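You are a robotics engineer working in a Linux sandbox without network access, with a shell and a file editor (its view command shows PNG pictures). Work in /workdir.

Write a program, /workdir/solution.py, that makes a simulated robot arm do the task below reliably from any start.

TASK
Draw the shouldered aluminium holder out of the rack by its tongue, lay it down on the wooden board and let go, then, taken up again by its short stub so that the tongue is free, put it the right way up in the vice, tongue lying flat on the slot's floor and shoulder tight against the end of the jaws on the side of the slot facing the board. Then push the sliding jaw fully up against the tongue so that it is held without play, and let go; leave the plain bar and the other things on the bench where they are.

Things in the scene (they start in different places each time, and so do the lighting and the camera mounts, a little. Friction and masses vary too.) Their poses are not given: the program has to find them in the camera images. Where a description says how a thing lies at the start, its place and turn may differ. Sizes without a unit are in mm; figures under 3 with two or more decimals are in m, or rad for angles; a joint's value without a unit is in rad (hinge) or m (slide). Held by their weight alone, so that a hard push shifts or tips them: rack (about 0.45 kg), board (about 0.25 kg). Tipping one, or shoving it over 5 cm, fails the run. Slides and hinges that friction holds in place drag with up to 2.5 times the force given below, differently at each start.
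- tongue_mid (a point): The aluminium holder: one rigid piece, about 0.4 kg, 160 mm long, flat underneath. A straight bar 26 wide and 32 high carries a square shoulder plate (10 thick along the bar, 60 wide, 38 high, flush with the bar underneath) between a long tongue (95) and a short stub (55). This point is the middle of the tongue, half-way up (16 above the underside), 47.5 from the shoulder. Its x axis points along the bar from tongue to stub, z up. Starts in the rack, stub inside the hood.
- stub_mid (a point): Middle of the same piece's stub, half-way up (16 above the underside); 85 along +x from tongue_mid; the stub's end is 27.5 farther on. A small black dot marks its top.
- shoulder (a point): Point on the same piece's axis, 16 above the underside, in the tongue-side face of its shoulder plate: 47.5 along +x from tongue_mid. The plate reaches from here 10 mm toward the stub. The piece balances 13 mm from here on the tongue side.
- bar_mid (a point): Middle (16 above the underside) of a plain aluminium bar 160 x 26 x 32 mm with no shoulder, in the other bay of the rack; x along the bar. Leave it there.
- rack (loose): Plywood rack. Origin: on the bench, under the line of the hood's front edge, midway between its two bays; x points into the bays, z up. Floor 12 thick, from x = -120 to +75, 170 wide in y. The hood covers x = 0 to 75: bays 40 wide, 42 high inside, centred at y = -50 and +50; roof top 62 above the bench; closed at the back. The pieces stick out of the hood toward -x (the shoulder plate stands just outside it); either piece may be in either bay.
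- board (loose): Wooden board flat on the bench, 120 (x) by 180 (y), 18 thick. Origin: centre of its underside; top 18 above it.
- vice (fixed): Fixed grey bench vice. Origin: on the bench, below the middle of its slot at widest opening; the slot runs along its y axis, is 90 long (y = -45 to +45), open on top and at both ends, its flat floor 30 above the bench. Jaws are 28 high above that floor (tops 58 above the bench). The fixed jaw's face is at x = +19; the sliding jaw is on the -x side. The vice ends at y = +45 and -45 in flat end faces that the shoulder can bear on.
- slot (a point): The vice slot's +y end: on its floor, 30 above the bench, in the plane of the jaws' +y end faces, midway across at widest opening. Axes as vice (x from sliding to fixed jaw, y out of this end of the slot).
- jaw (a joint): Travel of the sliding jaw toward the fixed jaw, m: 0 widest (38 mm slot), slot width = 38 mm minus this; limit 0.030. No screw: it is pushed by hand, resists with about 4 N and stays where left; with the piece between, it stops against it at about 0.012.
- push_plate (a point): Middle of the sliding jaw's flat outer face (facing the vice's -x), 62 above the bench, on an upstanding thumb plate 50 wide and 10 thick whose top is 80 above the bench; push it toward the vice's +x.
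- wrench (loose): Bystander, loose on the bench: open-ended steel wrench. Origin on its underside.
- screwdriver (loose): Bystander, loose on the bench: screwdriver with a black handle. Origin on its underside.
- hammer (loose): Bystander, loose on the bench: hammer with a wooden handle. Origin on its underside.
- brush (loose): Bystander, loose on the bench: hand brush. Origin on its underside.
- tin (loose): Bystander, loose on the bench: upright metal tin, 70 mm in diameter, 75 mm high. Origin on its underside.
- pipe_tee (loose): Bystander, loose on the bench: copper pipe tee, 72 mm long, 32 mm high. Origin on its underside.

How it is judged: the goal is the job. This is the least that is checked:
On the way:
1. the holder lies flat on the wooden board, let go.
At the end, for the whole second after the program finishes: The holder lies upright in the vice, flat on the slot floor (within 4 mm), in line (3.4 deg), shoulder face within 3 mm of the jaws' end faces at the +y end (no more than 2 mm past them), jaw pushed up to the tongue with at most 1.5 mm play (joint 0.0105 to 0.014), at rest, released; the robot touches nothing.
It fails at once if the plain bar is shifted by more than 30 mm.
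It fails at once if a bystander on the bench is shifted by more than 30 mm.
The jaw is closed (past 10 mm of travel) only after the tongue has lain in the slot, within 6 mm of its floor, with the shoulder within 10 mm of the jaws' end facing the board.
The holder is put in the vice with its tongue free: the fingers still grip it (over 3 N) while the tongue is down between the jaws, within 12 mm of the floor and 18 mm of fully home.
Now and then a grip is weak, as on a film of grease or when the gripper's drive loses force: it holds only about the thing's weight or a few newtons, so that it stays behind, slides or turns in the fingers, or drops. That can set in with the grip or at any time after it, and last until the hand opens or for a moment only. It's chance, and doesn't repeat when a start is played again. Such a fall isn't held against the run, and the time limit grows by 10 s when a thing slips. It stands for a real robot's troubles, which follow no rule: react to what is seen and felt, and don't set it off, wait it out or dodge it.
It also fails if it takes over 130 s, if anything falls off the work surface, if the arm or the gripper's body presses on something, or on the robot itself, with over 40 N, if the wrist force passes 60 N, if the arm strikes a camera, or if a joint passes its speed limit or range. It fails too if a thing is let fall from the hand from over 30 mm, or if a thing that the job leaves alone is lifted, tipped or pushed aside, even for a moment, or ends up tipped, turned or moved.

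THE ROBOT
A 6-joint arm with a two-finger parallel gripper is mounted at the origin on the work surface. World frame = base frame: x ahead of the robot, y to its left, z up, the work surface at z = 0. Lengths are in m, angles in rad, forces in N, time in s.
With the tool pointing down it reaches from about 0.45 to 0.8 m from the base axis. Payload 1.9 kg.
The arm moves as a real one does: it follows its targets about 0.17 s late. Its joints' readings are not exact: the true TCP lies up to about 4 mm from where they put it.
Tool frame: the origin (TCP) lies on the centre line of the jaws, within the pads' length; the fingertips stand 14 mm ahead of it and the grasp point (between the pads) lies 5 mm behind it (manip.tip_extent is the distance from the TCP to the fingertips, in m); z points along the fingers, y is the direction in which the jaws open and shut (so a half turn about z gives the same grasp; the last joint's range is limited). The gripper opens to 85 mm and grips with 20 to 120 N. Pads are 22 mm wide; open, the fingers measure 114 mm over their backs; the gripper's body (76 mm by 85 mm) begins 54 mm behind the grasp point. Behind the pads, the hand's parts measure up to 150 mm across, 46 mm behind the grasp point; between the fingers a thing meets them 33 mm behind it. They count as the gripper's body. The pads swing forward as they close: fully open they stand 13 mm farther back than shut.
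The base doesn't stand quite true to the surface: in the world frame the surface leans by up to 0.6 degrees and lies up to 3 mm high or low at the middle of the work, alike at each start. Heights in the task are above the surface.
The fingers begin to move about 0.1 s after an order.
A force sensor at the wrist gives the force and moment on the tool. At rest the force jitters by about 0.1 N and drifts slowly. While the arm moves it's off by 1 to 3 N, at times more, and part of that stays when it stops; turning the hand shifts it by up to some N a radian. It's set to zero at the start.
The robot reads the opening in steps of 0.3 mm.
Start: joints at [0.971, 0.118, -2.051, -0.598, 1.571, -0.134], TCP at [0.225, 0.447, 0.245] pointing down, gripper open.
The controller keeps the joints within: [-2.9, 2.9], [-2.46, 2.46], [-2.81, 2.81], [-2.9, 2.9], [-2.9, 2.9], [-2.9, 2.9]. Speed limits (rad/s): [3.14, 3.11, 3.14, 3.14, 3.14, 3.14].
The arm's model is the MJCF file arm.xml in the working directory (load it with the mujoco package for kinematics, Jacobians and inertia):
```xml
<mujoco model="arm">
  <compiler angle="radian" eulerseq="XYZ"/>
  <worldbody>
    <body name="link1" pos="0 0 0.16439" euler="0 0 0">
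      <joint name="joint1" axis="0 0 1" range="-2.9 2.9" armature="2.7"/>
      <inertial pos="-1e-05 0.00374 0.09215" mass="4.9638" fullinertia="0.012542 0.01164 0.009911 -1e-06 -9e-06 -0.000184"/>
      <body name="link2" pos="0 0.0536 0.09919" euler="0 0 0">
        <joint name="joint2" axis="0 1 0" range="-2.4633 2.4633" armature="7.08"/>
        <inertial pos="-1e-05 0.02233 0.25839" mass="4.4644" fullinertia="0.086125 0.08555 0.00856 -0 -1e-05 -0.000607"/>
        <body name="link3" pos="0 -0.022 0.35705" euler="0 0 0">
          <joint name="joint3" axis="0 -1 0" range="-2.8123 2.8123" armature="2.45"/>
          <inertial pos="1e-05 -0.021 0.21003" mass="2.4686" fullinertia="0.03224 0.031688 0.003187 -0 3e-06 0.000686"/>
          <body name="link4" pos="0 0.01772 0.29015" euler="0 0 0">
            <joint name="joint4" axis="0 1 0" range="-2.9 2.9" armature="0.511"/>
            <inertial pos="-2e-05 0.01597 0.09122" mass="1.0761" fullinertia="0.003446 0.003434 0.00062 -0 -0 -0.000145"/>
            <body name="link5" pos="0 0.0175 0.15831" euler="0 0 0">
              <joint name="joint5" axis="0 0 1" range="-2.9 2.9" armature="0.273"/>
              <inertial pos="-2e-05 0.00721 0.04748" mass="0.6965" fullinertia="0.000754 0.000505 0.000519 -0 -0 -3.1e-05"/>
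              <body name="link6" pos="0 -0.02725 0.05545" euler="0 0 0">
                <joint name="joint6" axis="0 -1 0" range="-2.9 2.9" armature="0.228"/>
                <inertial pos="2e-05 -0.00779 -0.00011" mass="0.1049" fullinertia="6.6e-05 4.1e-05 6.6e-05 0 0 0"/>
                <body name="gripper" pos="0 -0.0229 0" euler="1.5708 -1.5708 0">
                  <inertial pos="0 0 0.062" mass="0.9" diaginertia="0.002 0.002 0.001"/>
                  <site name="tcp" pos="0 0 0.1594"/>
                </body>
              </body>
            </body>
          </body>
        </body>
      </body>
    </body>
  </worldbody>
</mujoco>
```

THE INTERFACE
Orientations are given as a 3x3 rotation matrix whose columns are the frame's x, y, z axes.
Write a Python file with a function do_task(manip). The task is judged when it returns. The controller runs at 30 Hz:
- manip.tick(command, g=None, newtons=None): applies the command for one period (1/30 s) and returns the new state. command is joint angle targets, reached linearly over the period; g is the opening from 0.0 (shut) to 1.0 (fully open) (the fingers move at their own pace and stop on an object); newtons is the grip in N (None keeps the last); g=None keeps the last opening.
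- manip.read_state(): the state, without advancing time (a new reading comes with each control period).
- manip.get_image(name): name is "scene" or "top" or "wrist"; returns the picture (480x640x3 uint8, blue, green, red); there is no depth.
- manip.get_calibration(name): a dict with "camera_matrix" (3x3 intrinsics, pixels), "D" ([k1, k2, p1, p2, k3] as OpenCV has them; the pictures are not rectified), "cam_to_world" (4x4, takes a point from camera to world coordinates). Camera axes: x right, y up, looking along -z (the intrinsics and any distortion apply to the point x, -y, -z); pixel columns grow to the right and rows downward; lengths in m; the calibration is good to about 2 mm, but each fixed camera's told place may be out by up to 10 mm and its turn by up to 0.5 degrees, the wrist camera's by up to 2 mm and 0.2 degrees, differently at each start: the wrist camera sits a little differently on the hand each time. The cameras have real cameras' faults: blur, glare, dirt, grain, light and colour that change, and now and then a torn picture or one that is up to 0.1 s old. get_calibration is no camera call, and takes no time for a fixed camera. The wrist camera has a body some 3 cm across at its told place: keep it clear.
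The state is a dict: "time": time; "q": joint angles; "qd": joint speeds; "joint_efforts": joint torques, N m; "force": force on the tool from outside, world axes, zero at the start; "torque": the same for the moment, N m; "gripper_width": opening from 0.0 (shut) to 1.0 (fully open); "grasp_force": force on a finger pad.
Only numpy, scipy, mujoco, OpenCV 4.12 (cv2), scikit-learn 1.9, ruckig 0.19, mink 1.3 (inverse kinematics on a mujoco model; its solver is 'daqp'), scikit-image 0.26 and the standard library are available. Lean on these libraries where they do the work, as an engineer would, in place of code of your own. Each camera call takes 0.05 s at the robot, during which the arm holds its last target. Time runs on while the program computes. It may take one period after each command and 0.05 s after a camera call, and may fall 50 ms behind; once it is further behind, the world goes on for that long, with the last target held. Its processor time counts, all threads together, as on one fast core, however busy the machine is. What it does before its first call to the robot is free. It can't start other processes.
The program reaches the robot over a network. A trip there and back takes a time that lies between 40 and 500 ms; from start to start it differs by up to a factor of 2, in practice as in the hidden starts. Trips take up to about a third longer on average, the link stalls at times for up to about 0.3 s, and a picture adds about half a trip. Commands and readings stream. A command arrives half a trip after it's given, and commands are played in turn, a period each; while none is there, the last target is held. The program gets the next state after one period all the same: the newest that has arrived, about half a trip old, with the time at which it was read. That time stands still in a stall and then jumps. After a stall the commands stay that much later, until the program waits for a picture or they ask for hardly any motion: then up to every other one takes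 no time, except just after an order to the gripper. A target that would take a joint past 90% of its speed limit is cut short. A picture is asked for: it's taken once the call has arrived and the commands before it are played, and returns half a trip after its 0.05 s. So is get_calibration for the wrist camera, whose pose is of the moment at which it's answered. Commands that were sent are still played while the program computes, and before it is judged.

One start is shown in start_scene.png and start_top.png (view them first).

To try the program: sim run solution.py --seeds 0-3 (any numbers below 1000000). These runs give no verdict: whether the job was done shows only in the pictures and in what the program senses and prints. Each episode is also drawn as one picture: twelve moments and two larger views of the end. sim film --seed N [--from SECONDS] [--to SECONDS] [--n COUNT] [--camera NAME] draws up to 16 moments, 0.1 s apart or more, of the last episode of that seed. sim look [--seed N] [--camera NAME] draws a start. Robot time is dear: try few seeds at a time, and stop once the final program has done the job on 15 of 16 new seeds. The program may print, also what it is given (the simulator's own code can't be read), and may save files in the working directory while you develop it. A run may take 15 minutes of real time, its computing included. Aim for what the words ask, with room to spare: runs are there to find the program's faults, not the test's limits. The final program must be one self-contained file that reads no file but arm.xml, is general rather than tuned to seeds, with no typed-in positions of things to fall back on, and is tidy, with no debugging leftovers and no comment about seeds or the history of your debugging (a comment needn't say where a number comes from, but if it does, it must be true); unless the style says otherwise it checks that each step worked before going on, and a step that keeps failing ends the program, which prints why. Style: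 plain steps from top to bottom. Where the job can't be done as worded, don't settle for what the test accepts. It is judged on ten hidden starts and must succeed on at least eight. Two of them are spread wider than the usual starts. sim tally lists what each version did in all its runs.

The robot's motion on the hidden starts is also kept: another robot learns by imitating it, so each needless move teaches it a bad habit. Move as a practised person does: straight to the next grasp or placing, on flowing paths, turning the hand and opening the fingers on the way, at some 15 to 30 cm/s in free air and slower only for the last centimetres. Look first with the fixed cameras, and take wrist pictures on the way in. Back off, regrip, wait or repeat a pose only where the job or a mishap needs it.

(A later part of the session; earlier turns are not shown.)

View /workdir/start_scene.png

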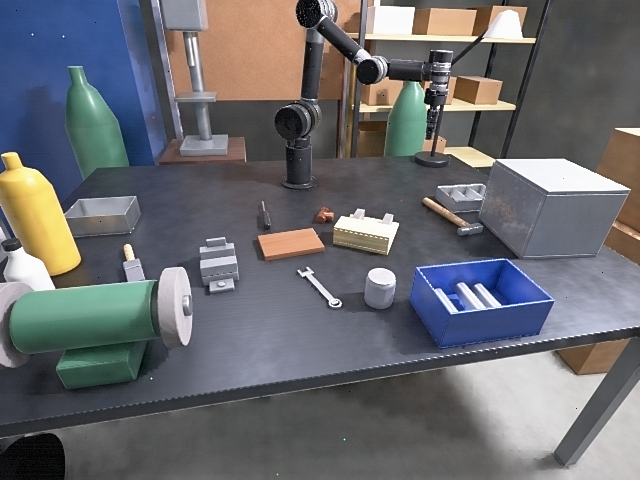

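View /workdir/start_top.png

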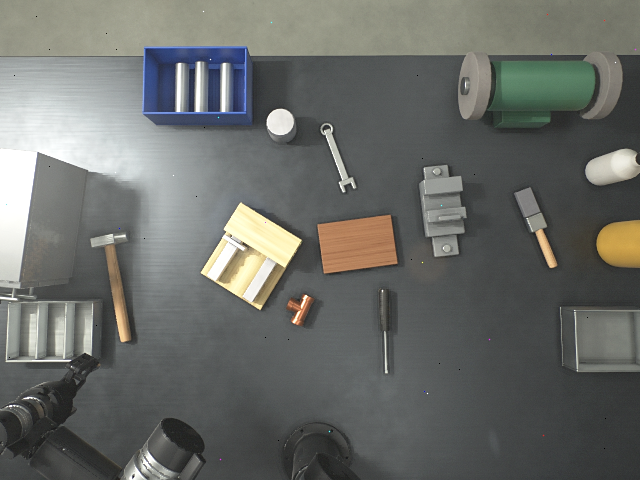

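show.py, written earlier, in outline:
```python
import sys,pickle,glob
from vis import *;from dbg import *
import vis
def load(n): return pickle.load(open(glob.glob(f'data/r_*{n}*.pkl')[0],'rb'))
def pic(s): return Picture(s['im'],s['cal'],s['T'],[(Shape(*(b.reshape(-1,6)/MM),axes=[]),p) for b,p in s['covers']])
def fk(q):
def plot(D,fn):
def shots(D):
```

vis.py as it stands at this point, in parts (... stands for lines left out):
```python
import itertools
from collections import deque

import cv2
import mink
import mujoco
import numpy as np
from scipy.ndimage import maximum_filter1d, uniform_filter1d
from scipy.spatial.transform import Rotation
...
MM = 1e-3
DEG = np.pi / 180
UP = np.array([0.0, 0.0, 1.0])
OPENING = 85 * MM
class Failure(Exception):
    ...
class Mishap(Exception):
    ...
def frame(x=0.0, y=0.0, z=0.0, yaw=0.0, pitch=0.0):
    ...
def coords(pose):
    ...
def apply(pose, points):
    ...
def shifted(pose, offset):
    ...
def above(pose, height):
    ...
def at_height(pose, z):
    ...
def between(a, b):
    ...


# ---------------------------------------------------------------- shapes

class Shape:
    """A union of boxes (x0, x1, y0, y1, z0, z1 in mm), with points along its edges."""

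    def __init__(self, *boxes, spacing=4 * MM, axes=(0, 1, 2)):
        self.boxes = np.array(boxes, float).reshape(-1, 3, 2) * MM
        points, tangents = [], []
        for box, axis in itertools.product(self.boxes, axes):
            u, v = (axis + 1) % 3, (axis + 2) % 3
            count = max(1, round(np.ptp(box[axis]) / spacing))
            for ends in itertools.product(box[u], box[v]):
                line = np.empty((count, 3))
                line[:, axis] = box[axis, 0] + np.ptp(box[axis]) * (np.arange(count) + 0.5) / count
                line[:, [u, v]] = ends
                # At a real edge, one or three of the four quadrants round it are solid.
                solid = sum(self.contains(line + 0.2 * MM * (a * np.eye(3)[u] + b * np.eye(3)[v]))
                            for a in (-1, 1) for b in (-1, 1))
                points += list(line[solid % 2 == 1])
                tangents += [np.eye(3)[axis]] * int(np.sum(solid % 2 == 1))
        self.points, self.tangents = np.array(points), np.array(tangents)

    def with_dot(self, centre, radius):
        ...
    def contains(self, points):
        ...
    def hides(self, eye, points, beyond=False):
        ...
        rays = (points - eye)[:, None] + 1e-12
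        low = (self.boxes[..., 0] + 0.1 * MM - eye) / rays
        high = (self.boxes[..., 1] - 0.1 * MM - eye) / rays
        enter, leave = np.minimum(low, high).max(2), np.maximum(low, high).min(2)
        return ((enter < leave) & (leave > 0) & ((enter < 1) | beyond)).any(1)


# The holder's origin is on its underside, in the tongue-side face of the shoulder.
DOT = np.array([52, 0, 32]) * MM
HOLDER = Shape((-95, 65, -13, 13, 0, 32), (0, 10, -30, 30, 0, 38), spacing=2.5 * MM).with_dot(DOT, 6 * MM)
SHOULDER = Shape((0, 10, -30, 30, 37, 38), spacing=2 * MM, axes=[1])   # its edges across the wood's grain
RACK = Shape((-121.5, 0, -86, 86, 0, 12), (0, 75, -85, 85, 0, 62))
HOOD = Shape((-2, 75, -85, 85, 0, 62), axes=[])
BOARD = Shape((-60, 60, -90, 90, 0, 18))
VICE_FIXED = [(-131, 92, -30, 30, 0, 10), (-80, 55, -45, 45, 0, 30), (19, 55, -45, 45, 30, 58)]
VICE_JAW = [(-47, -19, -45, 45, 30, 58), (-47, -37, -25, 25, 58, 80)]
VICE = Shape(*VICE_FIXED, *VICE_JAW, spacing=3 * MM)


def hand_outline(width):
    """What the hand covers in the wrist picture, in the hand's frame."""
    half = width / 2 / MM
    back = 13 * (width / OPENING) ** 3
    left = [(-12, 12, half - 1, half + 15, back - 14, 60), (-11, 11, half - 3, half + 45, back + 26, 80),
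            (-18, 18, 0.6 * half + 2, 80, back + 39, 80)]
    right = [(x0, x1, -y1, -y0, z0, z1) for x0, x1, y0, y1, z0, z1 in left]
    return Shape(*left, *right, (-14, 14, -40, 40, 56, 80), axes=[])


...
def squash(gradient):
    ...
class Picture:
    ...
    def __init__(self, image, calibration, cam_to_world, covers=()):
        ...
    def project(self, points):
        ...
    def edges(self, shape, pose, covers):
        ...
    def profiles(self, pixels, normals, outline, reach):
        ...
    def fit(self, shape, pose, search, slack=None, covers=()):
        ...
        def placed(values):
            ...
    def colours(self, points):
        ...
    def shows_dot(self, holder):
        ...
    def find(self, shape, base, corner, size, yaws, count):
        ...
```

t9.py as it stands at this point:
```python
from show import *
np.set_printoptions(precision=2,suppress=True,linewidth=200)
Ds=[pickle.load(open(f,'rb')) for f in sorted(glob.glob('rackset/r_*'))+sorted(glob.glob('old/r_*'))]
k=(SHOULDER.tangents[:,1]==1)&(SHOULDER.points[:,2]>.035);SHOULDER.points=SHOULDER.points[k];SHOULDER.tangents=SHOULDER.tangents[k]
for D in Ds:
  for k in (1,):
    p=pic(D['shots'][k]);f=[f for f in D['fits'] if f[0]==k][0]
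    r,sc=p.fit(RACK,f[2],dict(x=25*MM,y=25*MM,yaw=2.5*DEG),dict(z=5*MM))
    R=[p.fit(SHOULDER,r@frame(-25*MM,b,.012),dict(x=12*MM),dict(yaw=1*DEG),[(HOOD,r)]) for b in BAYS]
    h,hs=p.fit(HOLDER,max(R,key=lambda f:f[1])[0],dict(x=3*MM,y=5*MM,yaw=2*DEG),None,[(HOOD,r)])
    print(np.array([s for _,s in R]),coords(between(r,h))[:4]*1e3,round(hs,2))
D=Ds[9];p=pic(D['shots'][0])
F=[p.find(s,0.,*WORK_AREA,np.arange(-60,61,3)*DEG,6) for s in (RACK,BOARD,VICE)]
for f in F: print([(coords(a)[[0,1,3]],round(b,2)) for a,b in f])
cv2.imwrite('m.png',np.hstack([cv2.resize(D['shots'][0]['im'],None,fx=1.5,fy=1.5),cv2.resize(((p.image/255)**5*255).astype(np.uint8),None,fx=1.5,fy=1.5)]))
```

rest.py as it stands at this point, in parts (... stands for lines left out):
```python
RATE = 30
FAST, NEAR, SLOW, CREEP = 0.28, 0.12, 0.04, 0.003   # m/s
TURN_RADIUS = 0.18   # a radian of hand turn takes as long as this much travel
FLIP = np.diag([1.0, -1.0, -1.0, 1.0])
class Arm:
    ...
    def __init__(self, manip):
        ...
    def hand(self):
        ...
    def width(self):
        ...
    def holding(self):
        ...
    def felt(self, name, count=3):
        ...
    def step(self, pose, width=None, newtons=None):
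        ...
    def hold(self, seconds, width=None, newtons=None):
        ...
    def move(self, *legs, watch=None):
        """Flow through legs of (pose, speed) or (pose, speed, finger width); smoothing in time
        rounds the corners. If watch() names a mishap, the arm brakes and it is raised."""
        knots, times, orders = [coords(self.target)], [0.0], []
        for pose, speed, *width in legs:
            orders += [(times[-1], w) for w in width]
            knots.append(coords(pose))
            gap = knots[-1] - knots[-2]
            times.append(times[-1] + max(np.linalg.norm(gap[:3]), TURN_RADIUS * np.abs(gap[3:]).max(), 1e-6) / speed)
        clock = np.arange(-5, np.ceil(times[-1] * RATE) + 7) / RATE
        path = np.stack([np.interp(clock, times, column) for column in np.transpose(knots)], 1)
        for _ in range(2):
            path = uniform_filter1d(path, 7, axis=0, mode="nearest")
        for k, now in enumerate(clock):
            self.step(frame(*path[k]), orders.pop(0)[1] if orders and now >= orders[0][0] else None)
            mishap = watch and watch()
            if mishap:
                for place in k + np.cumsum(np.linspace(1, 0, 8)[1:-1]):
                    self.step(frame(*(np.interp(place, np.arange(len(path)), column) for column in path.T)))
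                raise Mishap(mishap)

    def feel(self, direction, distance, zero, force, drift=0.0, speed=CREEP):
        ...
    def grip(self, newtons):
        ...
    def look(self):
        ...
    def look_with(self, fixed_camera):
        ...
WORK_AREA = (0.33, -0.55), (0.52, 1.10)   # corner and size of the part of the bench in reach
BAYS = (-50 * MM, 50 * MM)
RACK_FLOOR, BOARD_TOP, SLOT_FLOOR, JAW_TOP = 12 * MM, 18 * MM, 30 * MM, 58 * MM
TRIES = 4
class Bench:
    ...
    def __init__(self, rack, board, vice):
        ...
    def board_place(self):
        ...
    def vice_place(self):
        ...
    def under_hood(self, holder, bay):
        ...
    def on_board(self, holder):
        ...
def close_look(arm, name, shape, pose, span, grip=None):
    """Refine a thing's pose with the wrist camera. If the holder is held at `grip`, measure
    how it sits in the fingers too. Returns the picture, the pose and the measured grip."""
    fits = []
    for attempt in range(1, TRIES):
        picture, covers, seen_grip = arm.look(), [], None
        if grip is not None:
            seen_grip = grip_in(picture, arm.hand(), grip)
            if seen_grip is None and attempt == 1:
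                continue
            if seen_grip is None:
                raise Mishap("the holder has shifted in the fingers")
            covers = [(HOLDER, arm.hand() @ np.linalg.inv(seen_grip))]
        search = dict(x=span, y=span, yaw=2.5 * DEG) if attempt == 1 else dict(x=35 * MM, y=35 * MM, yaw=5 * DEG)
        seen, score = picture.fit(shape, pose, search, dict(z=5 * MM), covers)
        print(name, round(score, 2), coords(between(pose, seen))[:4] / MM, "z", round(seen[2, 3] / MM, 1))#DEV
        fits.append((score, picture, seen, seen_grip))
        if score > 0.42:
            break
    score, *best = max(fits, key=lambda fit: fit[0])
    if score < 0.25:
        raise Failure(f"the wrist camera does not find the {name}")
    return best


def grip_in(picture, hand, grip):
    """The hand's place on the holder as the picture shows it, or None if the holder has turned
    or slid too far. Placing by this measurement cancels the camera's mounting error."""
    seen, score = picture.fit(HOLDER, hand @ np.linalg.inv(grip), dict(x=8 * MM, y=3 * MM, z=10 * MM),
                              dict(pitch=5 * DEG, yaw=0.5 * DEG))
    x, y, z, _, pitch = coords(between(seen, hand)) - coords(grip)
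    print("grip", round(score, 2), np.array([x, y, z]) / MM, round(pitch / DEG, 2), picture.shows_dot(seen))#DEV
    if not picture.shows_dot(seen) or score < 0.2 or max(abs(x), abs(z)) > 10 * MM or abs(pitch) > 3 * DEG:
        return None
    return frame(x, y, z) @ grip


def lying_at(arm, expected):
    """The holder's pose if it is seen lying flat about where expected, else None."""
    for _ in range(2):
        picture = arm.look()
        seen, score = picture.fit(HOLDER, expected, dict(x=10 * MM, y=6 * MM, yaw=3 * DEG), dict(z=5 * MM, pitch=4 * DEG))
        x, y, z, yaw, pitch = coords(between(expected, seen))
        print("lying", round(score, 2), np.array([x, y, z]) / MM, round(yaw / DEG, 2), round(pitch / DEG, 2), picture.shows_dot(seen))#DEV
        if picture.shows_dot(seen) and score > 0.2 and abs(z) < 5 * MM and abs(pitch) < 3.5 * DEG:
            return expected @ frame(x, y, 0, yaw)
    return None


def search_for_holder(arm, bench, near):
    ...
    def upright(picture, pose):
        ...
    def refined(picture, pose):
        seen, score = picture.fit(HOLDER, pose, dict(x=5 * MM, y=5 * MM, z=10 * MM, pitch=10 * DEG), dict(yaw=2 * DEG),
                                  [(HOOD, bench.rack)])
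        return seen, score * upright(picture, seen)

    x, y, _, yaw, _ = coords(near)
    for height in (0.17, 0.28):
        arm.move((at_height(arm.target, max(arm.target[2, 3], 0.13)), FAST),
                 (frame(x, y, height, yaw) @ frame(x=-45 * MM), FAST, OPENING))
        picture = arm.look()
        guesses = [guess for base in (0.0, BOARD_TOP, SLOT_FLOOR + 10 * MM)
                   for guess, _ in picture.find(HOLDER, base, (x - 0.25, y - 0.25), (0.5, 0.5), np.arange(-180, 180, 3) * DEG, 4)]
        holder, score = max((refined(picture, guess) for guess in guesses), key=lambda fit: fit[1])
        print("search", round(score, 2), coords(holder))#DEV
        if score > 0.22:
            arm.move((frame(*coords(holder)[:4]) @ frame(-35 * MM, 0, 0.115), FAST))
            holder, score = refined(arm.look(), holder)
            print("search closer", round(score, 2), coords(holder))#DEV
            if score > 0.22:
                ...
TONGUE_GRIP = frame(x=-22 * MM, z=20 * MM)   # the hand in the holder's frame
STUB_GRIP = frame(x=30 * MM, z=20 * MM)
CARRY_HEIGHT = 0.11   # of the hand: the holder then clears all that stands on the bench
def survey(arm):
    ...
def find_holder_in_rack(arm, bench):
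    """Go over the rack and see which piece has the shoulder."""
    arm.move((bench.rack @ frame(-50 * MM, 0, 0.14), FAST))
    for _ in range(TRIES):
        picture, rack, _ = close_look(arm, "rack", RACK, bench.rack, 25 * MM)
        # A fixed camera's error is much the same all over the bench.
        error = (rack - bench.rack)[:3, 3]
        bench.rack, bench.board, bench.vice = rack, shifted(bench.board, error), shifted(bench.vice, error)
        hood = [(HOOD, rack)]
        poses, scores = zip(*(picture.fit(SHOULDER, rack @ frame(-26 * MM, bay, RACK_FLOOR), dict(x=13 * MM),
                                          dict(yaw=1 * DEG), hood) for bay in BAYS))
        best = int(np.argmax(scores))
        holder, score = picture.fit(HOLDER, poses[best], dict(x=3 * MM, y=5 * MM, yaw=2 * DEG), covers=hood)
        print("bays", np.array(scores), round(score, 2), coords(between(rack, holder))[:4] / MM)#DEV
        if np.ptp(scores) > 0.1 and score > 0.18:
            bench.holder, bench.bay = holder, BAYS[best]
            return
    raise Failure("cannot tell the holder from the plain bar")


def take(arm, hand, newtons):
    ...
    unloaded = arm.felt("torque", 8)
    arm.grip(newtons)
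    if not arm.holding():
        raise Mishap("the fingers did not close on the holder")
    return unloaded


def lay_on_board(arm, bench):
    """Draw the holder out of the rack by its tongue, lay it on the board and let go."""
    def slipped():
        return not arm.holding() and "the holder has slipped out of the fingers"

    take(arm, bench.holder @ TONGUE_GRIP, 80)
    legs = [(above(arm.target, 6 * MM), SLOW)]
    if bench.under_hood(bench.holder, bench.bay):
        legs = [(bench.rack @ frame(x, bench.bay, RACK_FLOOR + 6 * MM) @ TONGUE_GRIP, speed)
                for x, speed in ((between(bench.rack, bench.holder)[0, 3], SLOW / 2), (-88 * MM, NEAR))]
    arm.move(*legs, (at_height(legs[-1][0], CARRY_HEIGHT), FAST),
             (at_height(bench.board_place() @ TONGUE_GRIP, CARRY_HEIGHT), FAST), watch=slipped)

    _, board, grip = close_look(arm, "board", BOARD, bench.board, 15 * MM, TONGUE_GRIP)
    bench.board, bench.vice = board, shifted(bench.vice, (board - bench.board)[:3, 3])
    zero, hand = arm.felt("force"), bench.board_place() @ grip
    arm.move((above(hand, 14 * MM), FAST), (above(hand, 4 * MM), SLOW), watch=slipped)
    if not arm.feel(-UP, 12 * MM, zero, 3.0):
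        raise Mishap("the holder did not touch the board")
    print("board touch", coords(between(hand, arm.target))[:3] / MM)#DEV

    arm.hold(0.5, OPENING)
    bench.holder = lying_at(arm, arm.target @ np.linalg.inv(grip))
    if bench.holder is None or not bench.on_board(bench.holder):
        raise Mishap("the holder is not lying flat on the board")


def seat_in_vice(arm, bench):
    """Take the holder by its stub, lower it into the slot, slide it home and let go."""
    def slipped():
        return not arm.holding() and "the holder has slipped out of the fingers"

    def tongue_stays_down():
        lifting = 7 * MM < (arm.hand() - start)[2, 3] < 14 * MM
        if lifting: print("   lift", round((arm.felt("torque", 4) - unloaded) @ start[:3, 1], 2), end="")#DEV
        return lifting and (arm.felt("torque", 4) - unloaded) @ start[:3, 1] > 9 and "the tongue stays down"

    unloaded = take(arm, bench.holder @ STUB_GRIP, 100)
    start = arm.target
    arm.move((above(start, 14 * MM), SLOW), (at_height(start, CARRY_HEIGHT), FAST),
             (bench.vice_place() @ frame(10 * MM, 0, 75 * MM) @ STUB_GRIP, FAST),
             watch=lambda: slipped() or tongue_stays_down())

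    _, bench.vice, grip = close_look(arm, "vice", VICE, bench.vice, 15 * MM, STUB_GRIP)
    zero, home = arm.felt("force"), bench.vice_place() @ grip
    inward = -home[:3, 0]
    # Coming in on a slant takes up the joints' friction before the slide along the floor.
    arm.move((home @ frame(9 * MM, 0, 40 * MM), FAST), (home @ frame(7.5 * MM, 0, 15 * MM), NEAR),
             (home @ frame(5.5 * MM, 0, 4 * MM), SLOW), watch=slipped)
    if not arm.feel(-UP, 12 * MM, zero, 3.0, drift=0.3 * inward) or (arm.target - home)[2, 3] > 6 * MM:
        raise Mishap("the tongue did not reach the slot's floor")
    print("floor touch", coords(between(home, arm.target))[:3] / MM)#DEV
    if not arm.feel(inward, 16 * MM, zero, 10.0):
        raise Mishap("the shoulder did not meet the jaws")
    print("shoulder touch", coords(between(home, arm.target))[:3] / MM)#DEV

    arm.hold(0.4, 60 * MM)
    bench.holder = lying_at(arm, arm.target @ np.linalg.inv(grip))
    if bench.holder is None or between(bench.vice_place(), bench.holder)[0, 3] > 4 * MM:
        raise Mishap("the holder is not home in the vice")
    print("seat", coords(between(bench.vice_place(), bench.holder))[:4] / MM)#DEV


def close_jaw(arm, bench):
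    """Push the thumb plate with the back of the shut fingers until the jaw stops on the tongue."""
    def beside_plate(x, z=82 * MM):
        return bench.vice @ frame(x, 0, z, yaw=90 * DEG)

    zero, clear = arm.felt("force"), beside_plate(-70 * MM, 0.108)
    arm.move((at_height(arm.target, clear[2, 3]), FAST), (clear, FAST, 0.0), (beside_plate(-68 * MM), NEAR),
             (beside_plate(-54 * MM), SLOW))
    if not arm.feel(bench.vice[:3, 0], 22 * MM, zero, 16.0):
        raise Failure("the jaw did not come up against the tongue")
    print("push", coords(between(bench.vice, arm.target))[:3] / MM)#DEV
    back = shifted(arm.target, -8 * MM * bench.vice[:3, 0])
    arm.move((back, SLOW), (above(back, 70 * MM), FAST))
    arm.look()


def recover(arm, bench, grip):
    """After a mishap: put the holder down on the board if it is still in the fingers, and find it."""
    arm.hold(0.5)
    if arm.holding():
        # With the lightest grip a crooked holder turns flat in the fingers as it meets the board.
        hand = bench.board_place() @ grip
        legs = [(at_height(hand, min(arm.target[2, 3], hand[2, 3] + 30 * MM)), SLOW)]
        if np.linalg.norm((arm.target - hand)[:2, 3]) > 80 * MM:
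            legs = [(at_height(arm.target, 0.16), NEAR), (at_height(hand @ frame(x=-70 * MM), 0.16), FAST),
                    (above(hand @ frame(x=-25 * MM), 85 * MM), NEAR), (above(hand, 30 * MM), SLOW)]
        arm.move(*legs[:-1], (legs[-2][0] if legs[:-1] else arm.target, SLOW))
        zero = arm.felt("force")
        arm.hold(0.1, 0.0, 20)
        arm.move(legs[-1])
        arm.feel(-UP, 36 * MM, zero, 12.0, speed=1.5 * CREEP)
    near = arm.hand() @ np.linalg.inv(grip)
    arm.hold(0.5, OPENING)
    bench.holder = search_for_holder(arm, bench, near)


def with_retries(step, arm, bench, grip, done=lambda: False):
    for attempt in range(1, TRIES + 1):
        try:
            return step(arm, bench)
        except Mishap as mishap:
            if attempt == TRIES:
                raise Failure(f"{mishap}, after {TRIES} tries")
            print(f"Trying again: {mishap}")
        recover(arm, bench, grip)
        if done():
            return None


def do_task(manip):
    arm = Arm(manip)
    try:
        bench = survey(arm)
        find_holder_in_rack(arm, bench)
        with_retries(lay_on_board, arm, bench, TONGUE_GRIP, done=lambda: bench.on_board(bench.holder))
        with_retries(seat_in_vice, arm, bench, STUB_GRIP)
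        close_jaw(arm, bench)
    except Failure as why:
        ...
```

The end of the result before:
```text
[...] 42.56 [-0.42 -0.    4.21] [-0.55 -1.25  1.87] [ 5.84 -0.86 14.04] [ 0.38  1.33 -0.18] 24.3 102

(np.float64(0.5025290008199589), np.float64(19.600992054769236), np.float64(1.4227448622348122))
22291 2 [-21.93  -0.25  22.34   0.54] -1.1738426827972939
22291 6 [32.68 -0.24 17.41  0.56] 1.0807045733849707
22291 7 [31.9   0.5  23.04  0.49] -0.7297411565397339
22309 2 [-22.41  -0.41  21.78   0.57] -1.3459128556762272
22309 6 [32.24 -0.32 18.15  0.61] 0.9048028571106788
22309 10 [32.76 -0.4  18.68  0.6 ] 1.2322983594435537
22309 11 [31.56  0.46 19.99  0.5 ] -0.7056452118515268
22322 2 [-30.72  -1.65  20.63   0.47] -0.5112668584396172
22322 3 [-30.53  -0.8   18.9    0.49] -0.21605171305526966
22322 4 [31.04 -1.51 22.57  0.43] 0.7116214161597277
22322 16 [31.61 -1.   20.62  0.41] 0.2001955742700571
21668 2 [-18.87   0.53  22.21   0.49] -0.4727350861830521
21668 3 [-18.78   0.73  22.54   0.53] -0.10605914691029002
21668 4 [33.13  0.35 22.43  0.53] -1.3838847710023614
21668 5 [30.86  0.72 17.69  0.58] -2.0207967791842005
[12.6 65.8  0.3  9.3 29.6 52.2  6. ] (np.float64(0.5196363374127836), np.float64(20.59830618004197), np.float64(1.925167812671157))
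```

```bash
cd /workdir; python - <<'E'
s=open('vis.py').read()
a=s.index("# The holder's origin");b=s.index("def hand_outline")
s=s[:a]+'''# Sizes are those that the cameras see: the holder's edges are bevelled, which narrows its faces.
# The holder's origin is on its underside, in the tongue-side face of the shoulder.
DOT = np.array([52, 0, 32]) * MM
HOLDER = Shape((-94.7, 65, -12.65, 12.65, 0, 32), (0.3, 9.3, -29.6, 29.6, 0, 38), spacing=2.5 * MM).with_dot(DOT, 6 * MM)
SHOULDER = copy.copy(HOLDER)   # only its top edges that cross the rack's wood grain
CROSSWISE = (HOLDER.points[:, 2] > 35 * MM) & (HOLDER.tangents[:, 1] == 1)
SHOULDER.points, SHOULDER.tangents = HOLDER.points[CROSSWISE], HOLDER.tangents[CROSSWISE]
RACK = Shape((-121.5, 0, -86, 86, 0, 12), (0, 75, -85, 85, 0, 62))
HOOD = Shape((-2, 75, -85, 85, 0, 62), edges=False)
BOARD = Shape((-60, 60, -90, 90, 0, 18))
BODY_BOXES = (-131, 92, -30, 30, 0, 10), (-80, 55, -45, 45, 0, 30), (19, 55, -45, 45, 30, 58)
JAW_BOXES = (-47, -19, -45, 45, 30, 58), (-47, -37, -25, 25, 58, 80)
VICE_BODY, JAW, VICE = (Shape(*boxes, spacing=3 * MM) for boxes in (BODY_BOXES, JAW_BOXES, BODY_BOXES + JAW_BOXES))


'''+s[b:]
s=s.replace("spacing=4 * MM, axes=(0, 1, 2)","spacing=4 * MM, edges=True").replace("itertools.product(self.boxes, axes)","itertools.product(self.boxes if edges else [], range(3))").replace("axes=[]","edges=False").replace("import itertools\n","import copy\nimport itertools\n")
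open('vis.py','w').write(s)
E
sed -i 's/axes=\[\]/edges=False/' show.py
cat > t14.py <<'E'
from show import *
np.set_printoptions(precision=2,suppress=True,linewidth=200)
for f in sorted(glob.glob('rackset/r_*'))+sorted(glob.glob('old/r_*'))+sorted(glob.glob('data/r_*')):
    D=pickle.load(open(f,'rb'));p=pic(D['shots'][1]);q=[f for f in D['fits'] if f[0]==1][0]
    r,sc=p.fit(RACK,q[2],dict(x=25*MM,y=25*MM,yaw=2.5*DEG),dict(z=5*MM));hood=[(HOOD,r)]
    Hs=[p.fit(HOLDER,r@frame(-26*MM,b,.012),dict(x=13*MM,y=5*MM,yaw=2*DEG),None,hood) for b in BAYS]
    S=[p.fit(SHOULDER,h,dict(x=1.5*MM),None,hood)[1] for h,_ in Hs];b=np.argmax(S)
    print(f[-15:-10],round(sc,2),np.array(S),np.array([s for _,s in Hs]),coords(between(r,Hs[b][0]))[:4]*1e3)
out=[]
for n in ('21668','22291','22309','22322'):
    D=pickle.load(open(glob.glob(f'*/r_{n}*')[0],'rb'));p=pic(D['shots'][-1]);v=[f for f in D['fits'] if f[1]=='VICE'][-1][3]
    hp=v@frame(6*MM,45*MM,30*MM,yaw=90*DEG);J=frame(x=12*MM)
    v,s1=p.fit(VICE_BODY,v,dict(x=5*MM,y=5*MM),dict(z=3*MM,yaw=1*DEG),[(HOLDER,hp),(JAW,v@J)]);hp=v@frame(6*MM,45*MM,30*MM,yaw=90*DEG)
    h,s2=p.fit(HOLDER,hp,dict(x=10*MM,y=8*MM),dict(yaw=3*DEG),[(VICE_BODY,v),(JAW,v@J)])
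    j,s3=p.fit(JAW,v@frame(x=7*MM),dict(x=8*MM),None,[(VICE_BODY,v),(HOLDER,h)])
    print(n,s1,s2,s3,coords(between(hp,h))[:4]*1e3,between(v,j)[0,3]*1e3)
    out.append(draw(p,[(VICE_BODY,v,[(HOLDER,h),(JAW,j)]),(HOLDER,h,[(VICE_BODY,v),(JAW,j)]),(JAW,j,[(HOLDER,h),(VICE_BODY,v)])],2)[:760,300:1250])
cv2.imwrite('m.png',grid(out,2))
E
export OMP_NUM_THREADS=1 OPENBLAS_NUM_THREADS=1; python t14.py
```

View /workdir/m.png

```text
_2200 0.69 [0.63 0.15] [0.5  0.31] [-31.29 -50.35  12.    19.49]
_2200 0.66 [0.13 0.58] [0.53 0.51] [-18.89  52.11  12.     5.16]
_2200 0.68 [0.13 0.58] [0.52 0.56] [-17.06  52.34  12.    -6.06]
_2200 0.66 [0.38 0.04] [0.4  0.34] [-26.65 -49.38  12.     7.36]
22009 0.66 [0.63 0.11] [0.53 0.46] [-29.07 -49.59  12.     9.9 ]
22009 0.64 [0.06 0.59] [0.45 0.55] [-18.31  50.21  12.     1.2 ]
22009 0.66 [0.01 0.58] [0.38 0.57] [-18.9   48.97  12.    -2.16]
22009 0.7 [0.57 0.05] [0.5  0.22] [-31.92 -49.07  12.    18.83]
22016 0.68 [0.05 0.59] [0.46 0.57] [-16.3   52.09  12.    28.35]
22016 0.38 [0.21 0.31] [0.05 0.09] [-21.79  52.97  12.    19.62]
22016 0.68 [0.58 0.12] [0.46 0.29] [-30.68 -47.62  12.    -0.97]
22016 0.71 [0.58 0.09] [0.47 0.31] [-30.45 -52.47  12.    -3.2 ]
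22022 0.66 [0.09 0.67] [0.35 0.5 ] [-16.1   51.67  12.    -4.71]
22023 0.67 [0.09 0.67] [0.39 0.53] [-16.15  52.92  12.    19.91]
22023 0.63 [0.73 0.09] [0.49 0.42] [-29.67 -52.43  12.    31.19]
22024 0.61 [0.01 0.67] [0.34 0.53] [-19.71  53.31  12.   -33.85]
_2166 0.74 [0.54 0.  ] [0.47 0.25] [-27.18 -49.78  12.   -11.57]
_2193 0.69 [0.35 0.04] [0.4  0.35] [-26.46 -49.33  12.     4.86]
_2193 0.67 [0.08 0.49] [0.3  0.45] [-17.56  52.43  12.     0.78]
_2194 0.68 [0.12 0.63] [0.39 0.52] [-18.99  51.94  12.     2.92]
22261 0.67 [0.39 0.06] [0.41 0.34] [-26.52 -49.26  12.     9.27]
22291 0.66 [0.14 0.6 ] [0.54 0.51] [-18.86  52.11  12.     5.38]
22309 0.71 [0.13 0.55] [0.54 0.55] [-16.85  52.39  12.    -5.84]
22322 0.61 [0.08 0.46] [0.28 0.41] [-18.49  52.02  12.    -6.39]
21668 0.6415545437017709 0.5918151898558195 0.2427294578779737 [ 3.06 -0.26  0.   -3.66] 13.973060911407265
22291 0.5911141251646792 0.6563018123259307 0.33964994764006295 [ 1.04 -0.26  0.   -2.23] 11.192344256237053
22309 0.6199322520735978 0.6908899803506834 0.25323657922180726 [ 1.09 -0.28  0.   -2.15] 12.828300378640577
22322 0.4188932534251094 0.5422493665602499 0.36536961718077365 [ 1.01  0.03  0.   -3.92] 12.227523751513758
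```

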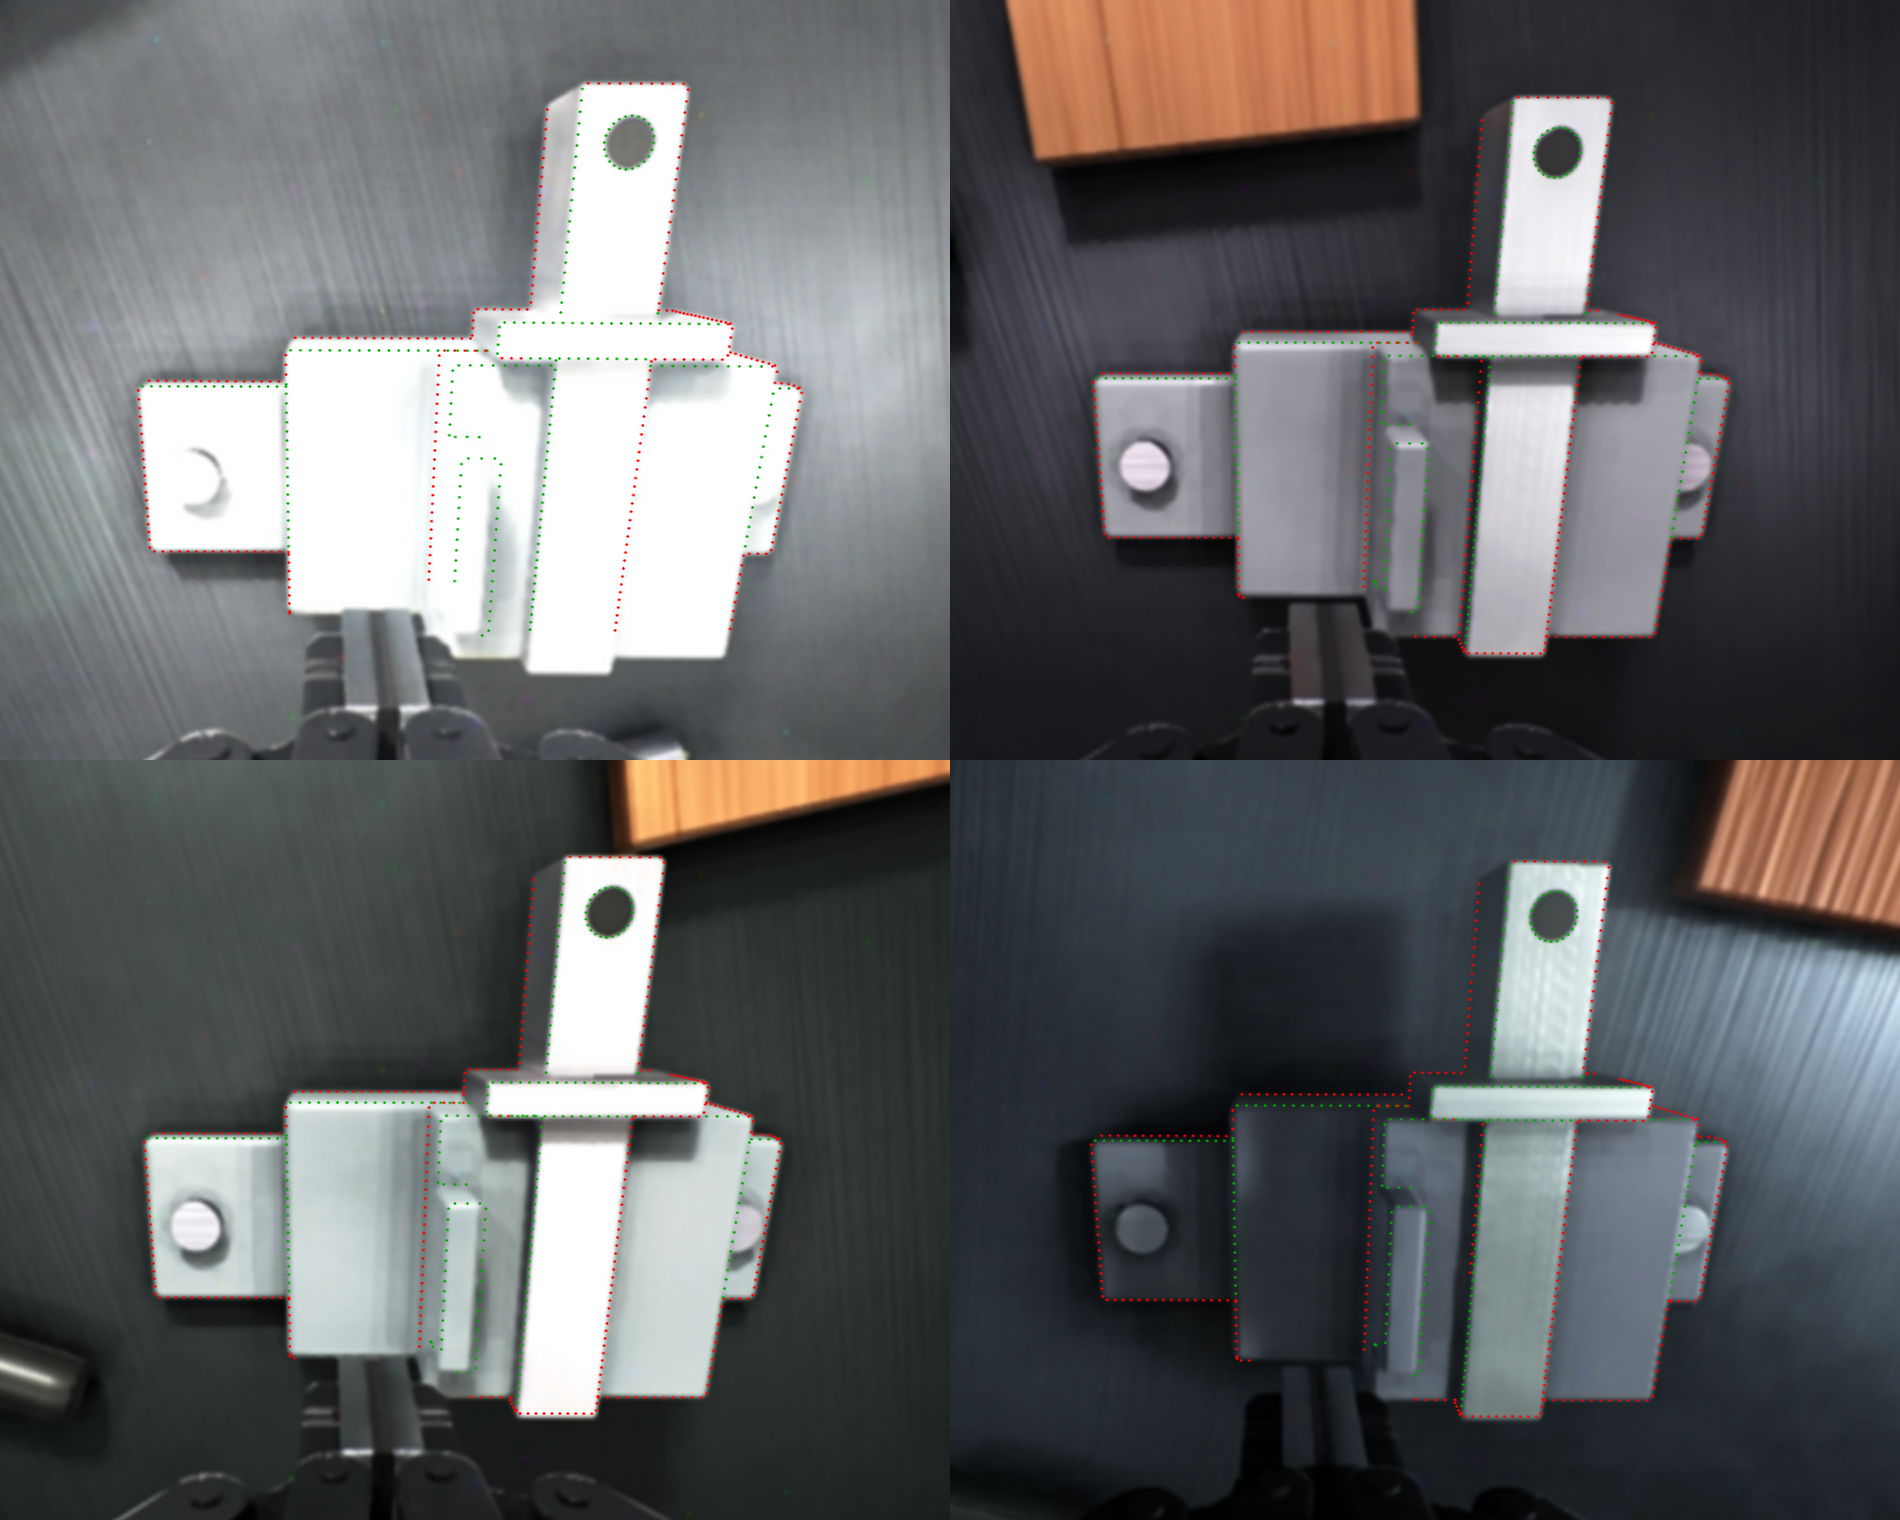

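```bash
cd /workdir; python - <<'E'
s=open('vis.py').read()
a=s.index("BODY_BOXES =");b=s.index("def hand_outline")
s=s[:a]+'''VICE, SHUT_VICE = (Shape((-131, 92, -30, 30, 0, 10), (-80, 55, -45, 45, 0, 30), (19, 55, -45, 45, 30, 58),
                         (jaw - 47, jaw - 19, -45, 45, 30, 58), (jaw - 47, jaw - 37, -25, 25, 58, 80), spacing=3 * MM)
                   for jaw in (0, 12))


'''+s[b:]
open('vis.py','w').write(s)
s=open('rest.py').read()
def rep(a,b,new):
    global s
    i=s.index(a);j=s.index(b,i);s=s[:i]+new+s[j:]
s=s.replace("if score > 0.42:","if score > 0.33:")
rep("def grip_in","def lying_at",'''def grip_in(picture, hand, grip):
    """The hand's place on the holder as the picture shows it, or None if the holder has turned
    or slid too far. Placing by this measurement cancels the camera's mounting error."""
    seen, score = picture.fit(HOLDER, hand @ np.linalg.inv(grip), dict(x=8 * MM, y=3 * MM, z=10 * MM), dict(yaw=0.5 * DEG))
    tilted, _ = picture.fit(HOLDER, seen, dict(x=4 * MM, z=6 * MM, pitch=10 * DEG))
    x, y, z = (between(seen, hand) - grip)[:3, 3]
    pitch = coords(between(seen, tilted))[4]
    print("grip", round(score, 2), np.array([x, y, z]) / MM, round(pitch / DEG, 2), picture.shows_dot(seen))#DEV
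    if not (picture.shows_dot(seen) and score > 0.25 and abs(x) < 8 * MM and -6 * MM < z < 11 * MM and abs(pitch) < 6 * DEG):
        return None
    # The camera gauges depth only to a couple of millimetres; a real slide is downward and larger.
    return frame(x, y, z if z > 4 * MM else z / 2) @ grip


''')
s=s.replace("score > 0.2 and abs(z) < 5 * MM and abs(pitch) < 3.5 * DEG","score > 0.25 and abs(z) < 6 * MM and abs(pitch) < 4 * DEG")
s=s.replace('''            if score > 0.22:
                return holder
''','''            if score > 0.25:
                return holder if abs(coords(holder)[4]) > 4 * DEG else frame(*coords(holder)[:4])
''').replace("        if score > 0.22:\n            arm.move((frame","        if score > 0.25:\n            arm.move((frame")
rep("        poses, scores = zip(*(picture.fit(SHOULDER","            bench.holder, bench.bay =",'''        poses = [picture.fit(HOLDER, rack @ frame(-26 * MM, bay, RACK_FLOOR), dict(x=13 * MM, y=5 * MM, yaw=2 * DEG),
                             covers=hood)[0] for bay in BAYS]
        scores = [picture.fit(SHOULDER, pose, dict(x=1.5 * MM), covers=hood)[1] for pose in poses]
        best = int(np.argmax(scores))
        print("bays", np.array(scores), coords(between(rack, poses[best]))[:4] / MM)#DEV
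        if np.ptp(scores) > 0.13:
''')
s=s.replace("bench.holder, bench.bay = holder, BAYS[best]","bench.holder, bench.bay = poses[best], BAYS[best]")
rep("    def slipped():\n        return not arm.holding() and \"the holder has slipped out of the fingers\"\n\n    def tongue","    unloaded = take",'''    def slipped():
        moment = (arm.felt("torque", 4) - unloaded) @ start[:3, 1]
        if 7 * MM < (arm.hand() - start)[2, 3] < 14 * MM: print("   lift", round(moment, 2), end="")#DEV
        if 7 * MM < (arm.hand() - start)[2, 3] < 14 * MM and moment > -0.06:
            return "the tongue does not come up with the stub"
        return dropped(arm)

''')
s=s.replace('''    def slipped():
        return not arm.holding() and "the holder has slipped out of the fingers"

''','')
a=s.index("def lay_on_board");b=s.index("def seat_in_vice")
s=s[:a]+'''def dropped(arm):
    return not arm.holding() and "the holder has slipped out of the fingers"


'''+s[a:b].replace("watch=slipped","watch=dropped")+s[b:].replace("def slipped():","def slipped(arm):").replace("SLOW), watch=slipped)","SLOW), watch=dropped)").replace("STUB_GRIP, FAST),\n             watch=lambda: slipped() or tongue_stays_down())","STUB_GRIP, FAST), watch=slipped)")
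s=s.replace("mishap = watch and watch()","mishap = watch and watch(self)").replace("If watch() names","If watch(arm) names")
rep("def close_jaw","def with_retries",'''def close_jaw(arm, bench):
    """Push the thumb plate with the back of the shut fingers until the jaw stops on the tongue."""
    def beside_plate(x, z=82 * MM):
        return bench.vice @ frame(x, 0, z, yaw=90 * DEG)

    zero, push = arm.felt("force"), bench.vice[:3, 0]
    legs = [(at_height(arm.target, 0.108), FAST), (beside_plate(-70 * MM, 0.108), FAST, 0.0)]
    for force in (15.0, 19.0, 22.0):
        arm.move(*legs, (beside_plate(-68 * MM), NEAR), (beside_plate(-52 * MM), 0.6 * SLOW))
        stopped = arm.feel(push, 14 * MM, zero, force, speed=0.7 * CREEP)
        print("push", coords(between(bench.vice, arm.target))[:3] / MM)#DEV
        back = shifted(arm.target, -8 * MM * push)
        arm.move((back, SLOW), (above(back, 65 * MM), FAST))
        pressed = max((zero - state["force"]) @ push for state in arm.states)

        # The tongue was put down in the middle of the slot: only the jaw can have brought it over.
        picture, clamped = arm.look(), frame(6 * MM, 45 * MM, SLOT_FLOOR, yaw=90 * DEG)
        vice, _ = picture.fit(SHUT_VICE, bench.vice, dict(x=5 * MM, y=5 * MM), dict(z=3 * MM, yaw=1 * DEG),
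                              [(HOLDER, bench.vice @ clamped)])
        holder, _ = picture.fit(HOLDER, vice @ clamped, dict(x=10 * MM, y=8 * MM), dict(yaw=3 * DEG), [(SHUT_VICE, vice)])
        gap, play = between(vice @ clamped, holder)[:2, 3]
        print("final", round(pressed, 1), coords(between(vice @ clamped, holder))[:4] / MM, picture.shows_dot(holder))#DEV
        if stopped and pressed > 17.0 and play < 1.5 * MM:
            if gap > 3.5 * MM or not picture.shows_dot(holder):
                raise Failure("the holder moved while the jaw was being closed")
            return
        legs = []
    raise Failure("the jaw does not come up against the tongue")


def recover(arm, bench, grip):
    """After a mishap: put the holder down on the board if it is still in the fingers, and find it."""
    arm.hold(0.5)
    held = arm.holding()
    if held:
        hand = bench.board_place() @ grip
        if np.linalg.norm((arm.target - hand)[:2, 3]) > 80 * MM:
            # It may hang by one end: come in high, and draw that end out along the board.
            arm.move((at_height(arm.target, 0.15), NEAR), (at_height(hand @ frame(x=-70 * MM), 0.15), FAST),
                     (above(hand @ frame(x=-25 * MM), 80 * MM), NEAR))
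        # With the lightest grip a crooked holder turns flat in the fingers as it meets the board.
        zero = arm.felt("force", 8)
        arm.hold(0.1, 0.0, 20)
        arm.move((at_height(hand, min(arm.target[2, 3], hand[2, 3] + 28 * MM)), SLOW))
        arm.feel(-UP, 34 * MM, zero, 13.0, speed=1.5 * CREEP)
    near = arm.hand() @ np.linalg.inv(grip)
    arm.hold(0.5, OPENING)
    bench.holder = lying_at(arm, at_height(near, hand[2, 3] - grip[2, 3])) if held else None
    if bench.holder is None:
        bench.holder = search_for_holder(arm, bench, near)


''')
s=s.replace("maxlen=8","maxlen=2 * RATE")
open('rest.py','w').write(s)
E
cat vis.py rest.py rec.py > dev.py; mv data/r_* old/; sim run dev.py --seeds 2-7 | grep -v -e drawn -e printed
```

```text
seed 2: ran (34.52 s, 0.67 s of it while the program computed)
  peaks (forces smoothed over 0.04 s; joint_speed as a share of its limit): {'wrist_N': 36.91, 'joint_speed': 0.55}
    top [0.62 0.82 0.59]
    rack 0.67 [-13.81  -3.47  -3.41   8.  ] z -3.4
    bays [0.39 0.06] [-26.52 -49.26  12.     9.27]
    grip 0.51 [ 0.57 -0.06  0.22] 1.15 True
    board 0.73 [5.27 0.01 2.56 5.99] z -0.8
    board touch [0.   0.   0.46]
    lying 0.47 [-0.54 -0.93  0.42] -0.2 0.54 True
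       lift -0.19grip 0.5 [0.7  0.21 2.03] -0.75 True
    vice 0.58 [-0.55  0.95 -0.54  9.39] z -1.4
    floor touch [ 3.73  0.   -0.14]
    shoulder touch [ 1.01  0.   -0.14]
    lying 0.45 [ 0.09  0.22 -0.83] -0.28 0.85 True
    seat [ 1.1   0.22 -0.14 -4.89]
    push [-48.  -0.  82.]
    final 30.0 [ 0.9   0.03  0.   -0.2 ] True
    REC 22521_26646
seed 3: ran (34.58 s, 0.45 s of it while the program computed)
  peaks (forces smoothed over 0.04 s; joint_speed as a share of its limit): {'wrist_N': 36.77, 'joint_speed': 0.44}
    top [0.71 0.82 0.6 ]
    rack 0.66 [-2.19  8.96 -1.82  4.11] z -1.8
    bays [0.14 0.6 ] [-18.86  52.1   12.     5.36]
    grip 0.5 [ 0.62 -0.23  1.1 ] 1.24 True
    board 0.75 [2.01 0.48 1.57 4.2 ] z -0.3
    board touch [ 0.   -0.    0.54]
    lying 0.49 [ 0.14 -0.96 -0.1 ] -0.25 -0.74 True
       lift -0.19   lift -0.18   lift -0.18   lift -0.18grip 0.53 [1.36 0.03 1.96] -0.97 True
    vice 0.63 [-0.47  0.09  0.29  9.45] z 0.0
    floor touch [ 3.61 -0.   -0.46]
    shoulder touch [ 1.19 -0.   -0.46]
    lying 0.47 [-0.46 -0.53 -0.28] -0.08 1.19 True
    seat [ 0.74 -0.53 -0.46 -1.48]
    push [-47.58   0.    82.  ]
    final 29.4 [ 0.95 -0.2   0.   -1.58] True
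    REC 22520_26645
seed 4: ran (33.55 s, 0.48 s of it while the program computed)
  peaks (forces smoothed over 0.04 s; joint_speed as a share of its limit): {'wrist_N': 38.51, 'joint_speed': 0.56}
    top [0.67 0.71 0.6 ]
    rack 0.71 [ 2.23  3.9  -3.64 17.89] z -3.6
    bays [0.12 0.55] [-16.86  52.38  12.    -6.02]
    grip 0.56 [ 0.86 -0.47  1.62] 1.35 True
    board 0.8 [ 2.68 -0.95 -0.26 13.23] z -3.9
    board touch [ 0.   -0.    0.55]
    lying 0.54 [-0.01 -0.8  -1.22] -0.34 -0.92 True
       lift -0.18grip 0.59 [ 1.55 -0.18  2.4 ] 0.17 True
    vice 0.62 [ 1.65 -4.01  1.51 20.2 ] z -2.4
    floor touch [ 3.49 -0.   -0.7 ]
    shoulder touch [ 1.46 -0.   -0.7 ]
    lying 0.47 [ 0.4  -1.26  2.58] -0.05 0.83 True
    seat [ 1.86 -1.26 -0.7  -0.94]
    push [-47.88   0.    82.  ]
    final 31.4 [ 1.08 -0.2   0.   -1.95] True
    REC 22519_26648
seed 5: ran (42.11 s, 0.63 s of it while the program computed)
  peaks (forces smoothed over 0.04 s; joint_speed as a share of its limit): {'wrist_N': 33.51, 'joint_speed': 0.65}
    top [0.66 0.82 0.58]
    rack 0.69 [-0.58  4.54 -3.99 15.39] z -4.0
    bays [0.62 0.17] [-31.31 -50.34  12.    19.59]
    grip 0.52 [ 0.93 -0.1   0.75] 0.89 True
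    board 0.73 [ 2.26 -2.17  2.56 10.31] z -1.4
    board touch [ 0.   -0.   -0.45]
    lying 0.52 [-0.39 -0.2  -0.14] -0.17 0.54 True
       lift -0.04Trying again: the tongue does not come up with the stub
    lying 0.46 [-0.27 -0.37 -0.17] -0.32 0.4 True
       lift -0.18   lift -0.19grip 0.56 [0.61 0.15 2.  ] -0.48 True
    vice 0.57 [ 1.6  -1.49 -1.39 12.7 ] z -2.8
    floor touch [ 3.91 -0.    0.23]
    shoulder touch [ 1.5  -0.    0.23]
    lying 0.51 [-0.12 -0.16 -0.52] -0.1 0.92 True
    seat [ 1.38 -0.16  0.23 -1.73]
    push [-48.51   0.    82.  ]
    final 27.4 [ 0.94  0.36  0.   -3.27] True
    REC 22532_26650
seed 6: ran (29.52 s, 0.43 s of it while the program computed)
  peaks (forces smoothed over 0.04 s; joint_speed as a share of its limit): {'wrist_N': 28.51, 'joint_speed': 0.62}
    top [0.61 0.72 0.46]
    rack 0.69 [ 2.61  6.11 -0.61  4.59] z -0.6
    bays [0.63 0.09] [-29.08 -49.61  12.     8.96]
    grip 0.55 [0.63 0.14 3.86] 2.64 True
    board 0.78 [ 0.64 -0.65  1.76  1.93] z 1.1
    board touch [-0.    0.    2.29]
    lying 0.61 [-1.08 -0.36 -2.68] -0.37 0.54 True
       lift -0.18   lift -0.18grip 0.52 [0.82 0.59 4.7 ] -0.29 True
    vice 0.63 [-0.87 -1.77  0.02  5.03] z 1.2
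    floor touch [ 3.31  0.   -2.07]
    shoulder touch [ 0.96  0.   -2.07]
    lying 0.48 [ 0.13 -0.18  0.47] -0.35 0.26 True
    seat [ 1.09 -0.18 -2.07 -6.17]
    push [-47.97  -0.    82.  ]
    final 21.5 [ 0.88 -0.44  0.   -1.6 ] True
    REC 22549_27652
seed 7: ran (45.7 s, 0.59 s of it while the program computed)
  peaks (forces smoothed over 0.04 s; joint_speed as a share of its limit): {'wrist_N': 32.88, 'joint_speed': 0.67}
    top [0.68 0.81 0.58]
    rack 0.65 [-0.87  6.22 -2.    3.45] z -2.0
    bays [0.08 0.61] [-18.28  50.23  12.     0.78]
    grip 0.52 [ 0.13 -0.96  0.89] 0.96 True
    board 0.74 [-0.37 -2.34  1.62  3.14] z -0.4
    board touch [-0.    0.    0.54]
    lying 0.52 [ 0.55 -1.36 -0.47] -0.22 -1.49 True
       lift -0.17   lift -0.16grip 0.44 [ 4.03 -0.55  3.08] -6.34 True
    grip 0.44 [ 4.04 -0.54  3.08] -6.29 True
    Trying again: the holder has shifted in the fingers
    lying 0.47 [ 0.61 -0.27  0.32] -0.07 0.71 True
       lift -0.14   lift -0.14grip 0.58 [ 0.01 -0.9   2.07] -0.1 True
    vice 0.61 [-0.3  -1.63  0.26  7.12] z -0.1
    floor touch [ 3.7  -0.   -0.53]
    shoulder touch [ 1.49 -0.   -0.53]
    lying 0.52 [-0.21 -0.87 -0.41] -0.02 0.73 True
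    seat [ 1.28 -0.87 -0.53 -0.3 ]
    push [-47.39   0.    82.  ]
    final 25.5 [ 1.07 -0.1   0.   -1.77] True
    REC 22566_27813
6 run
```

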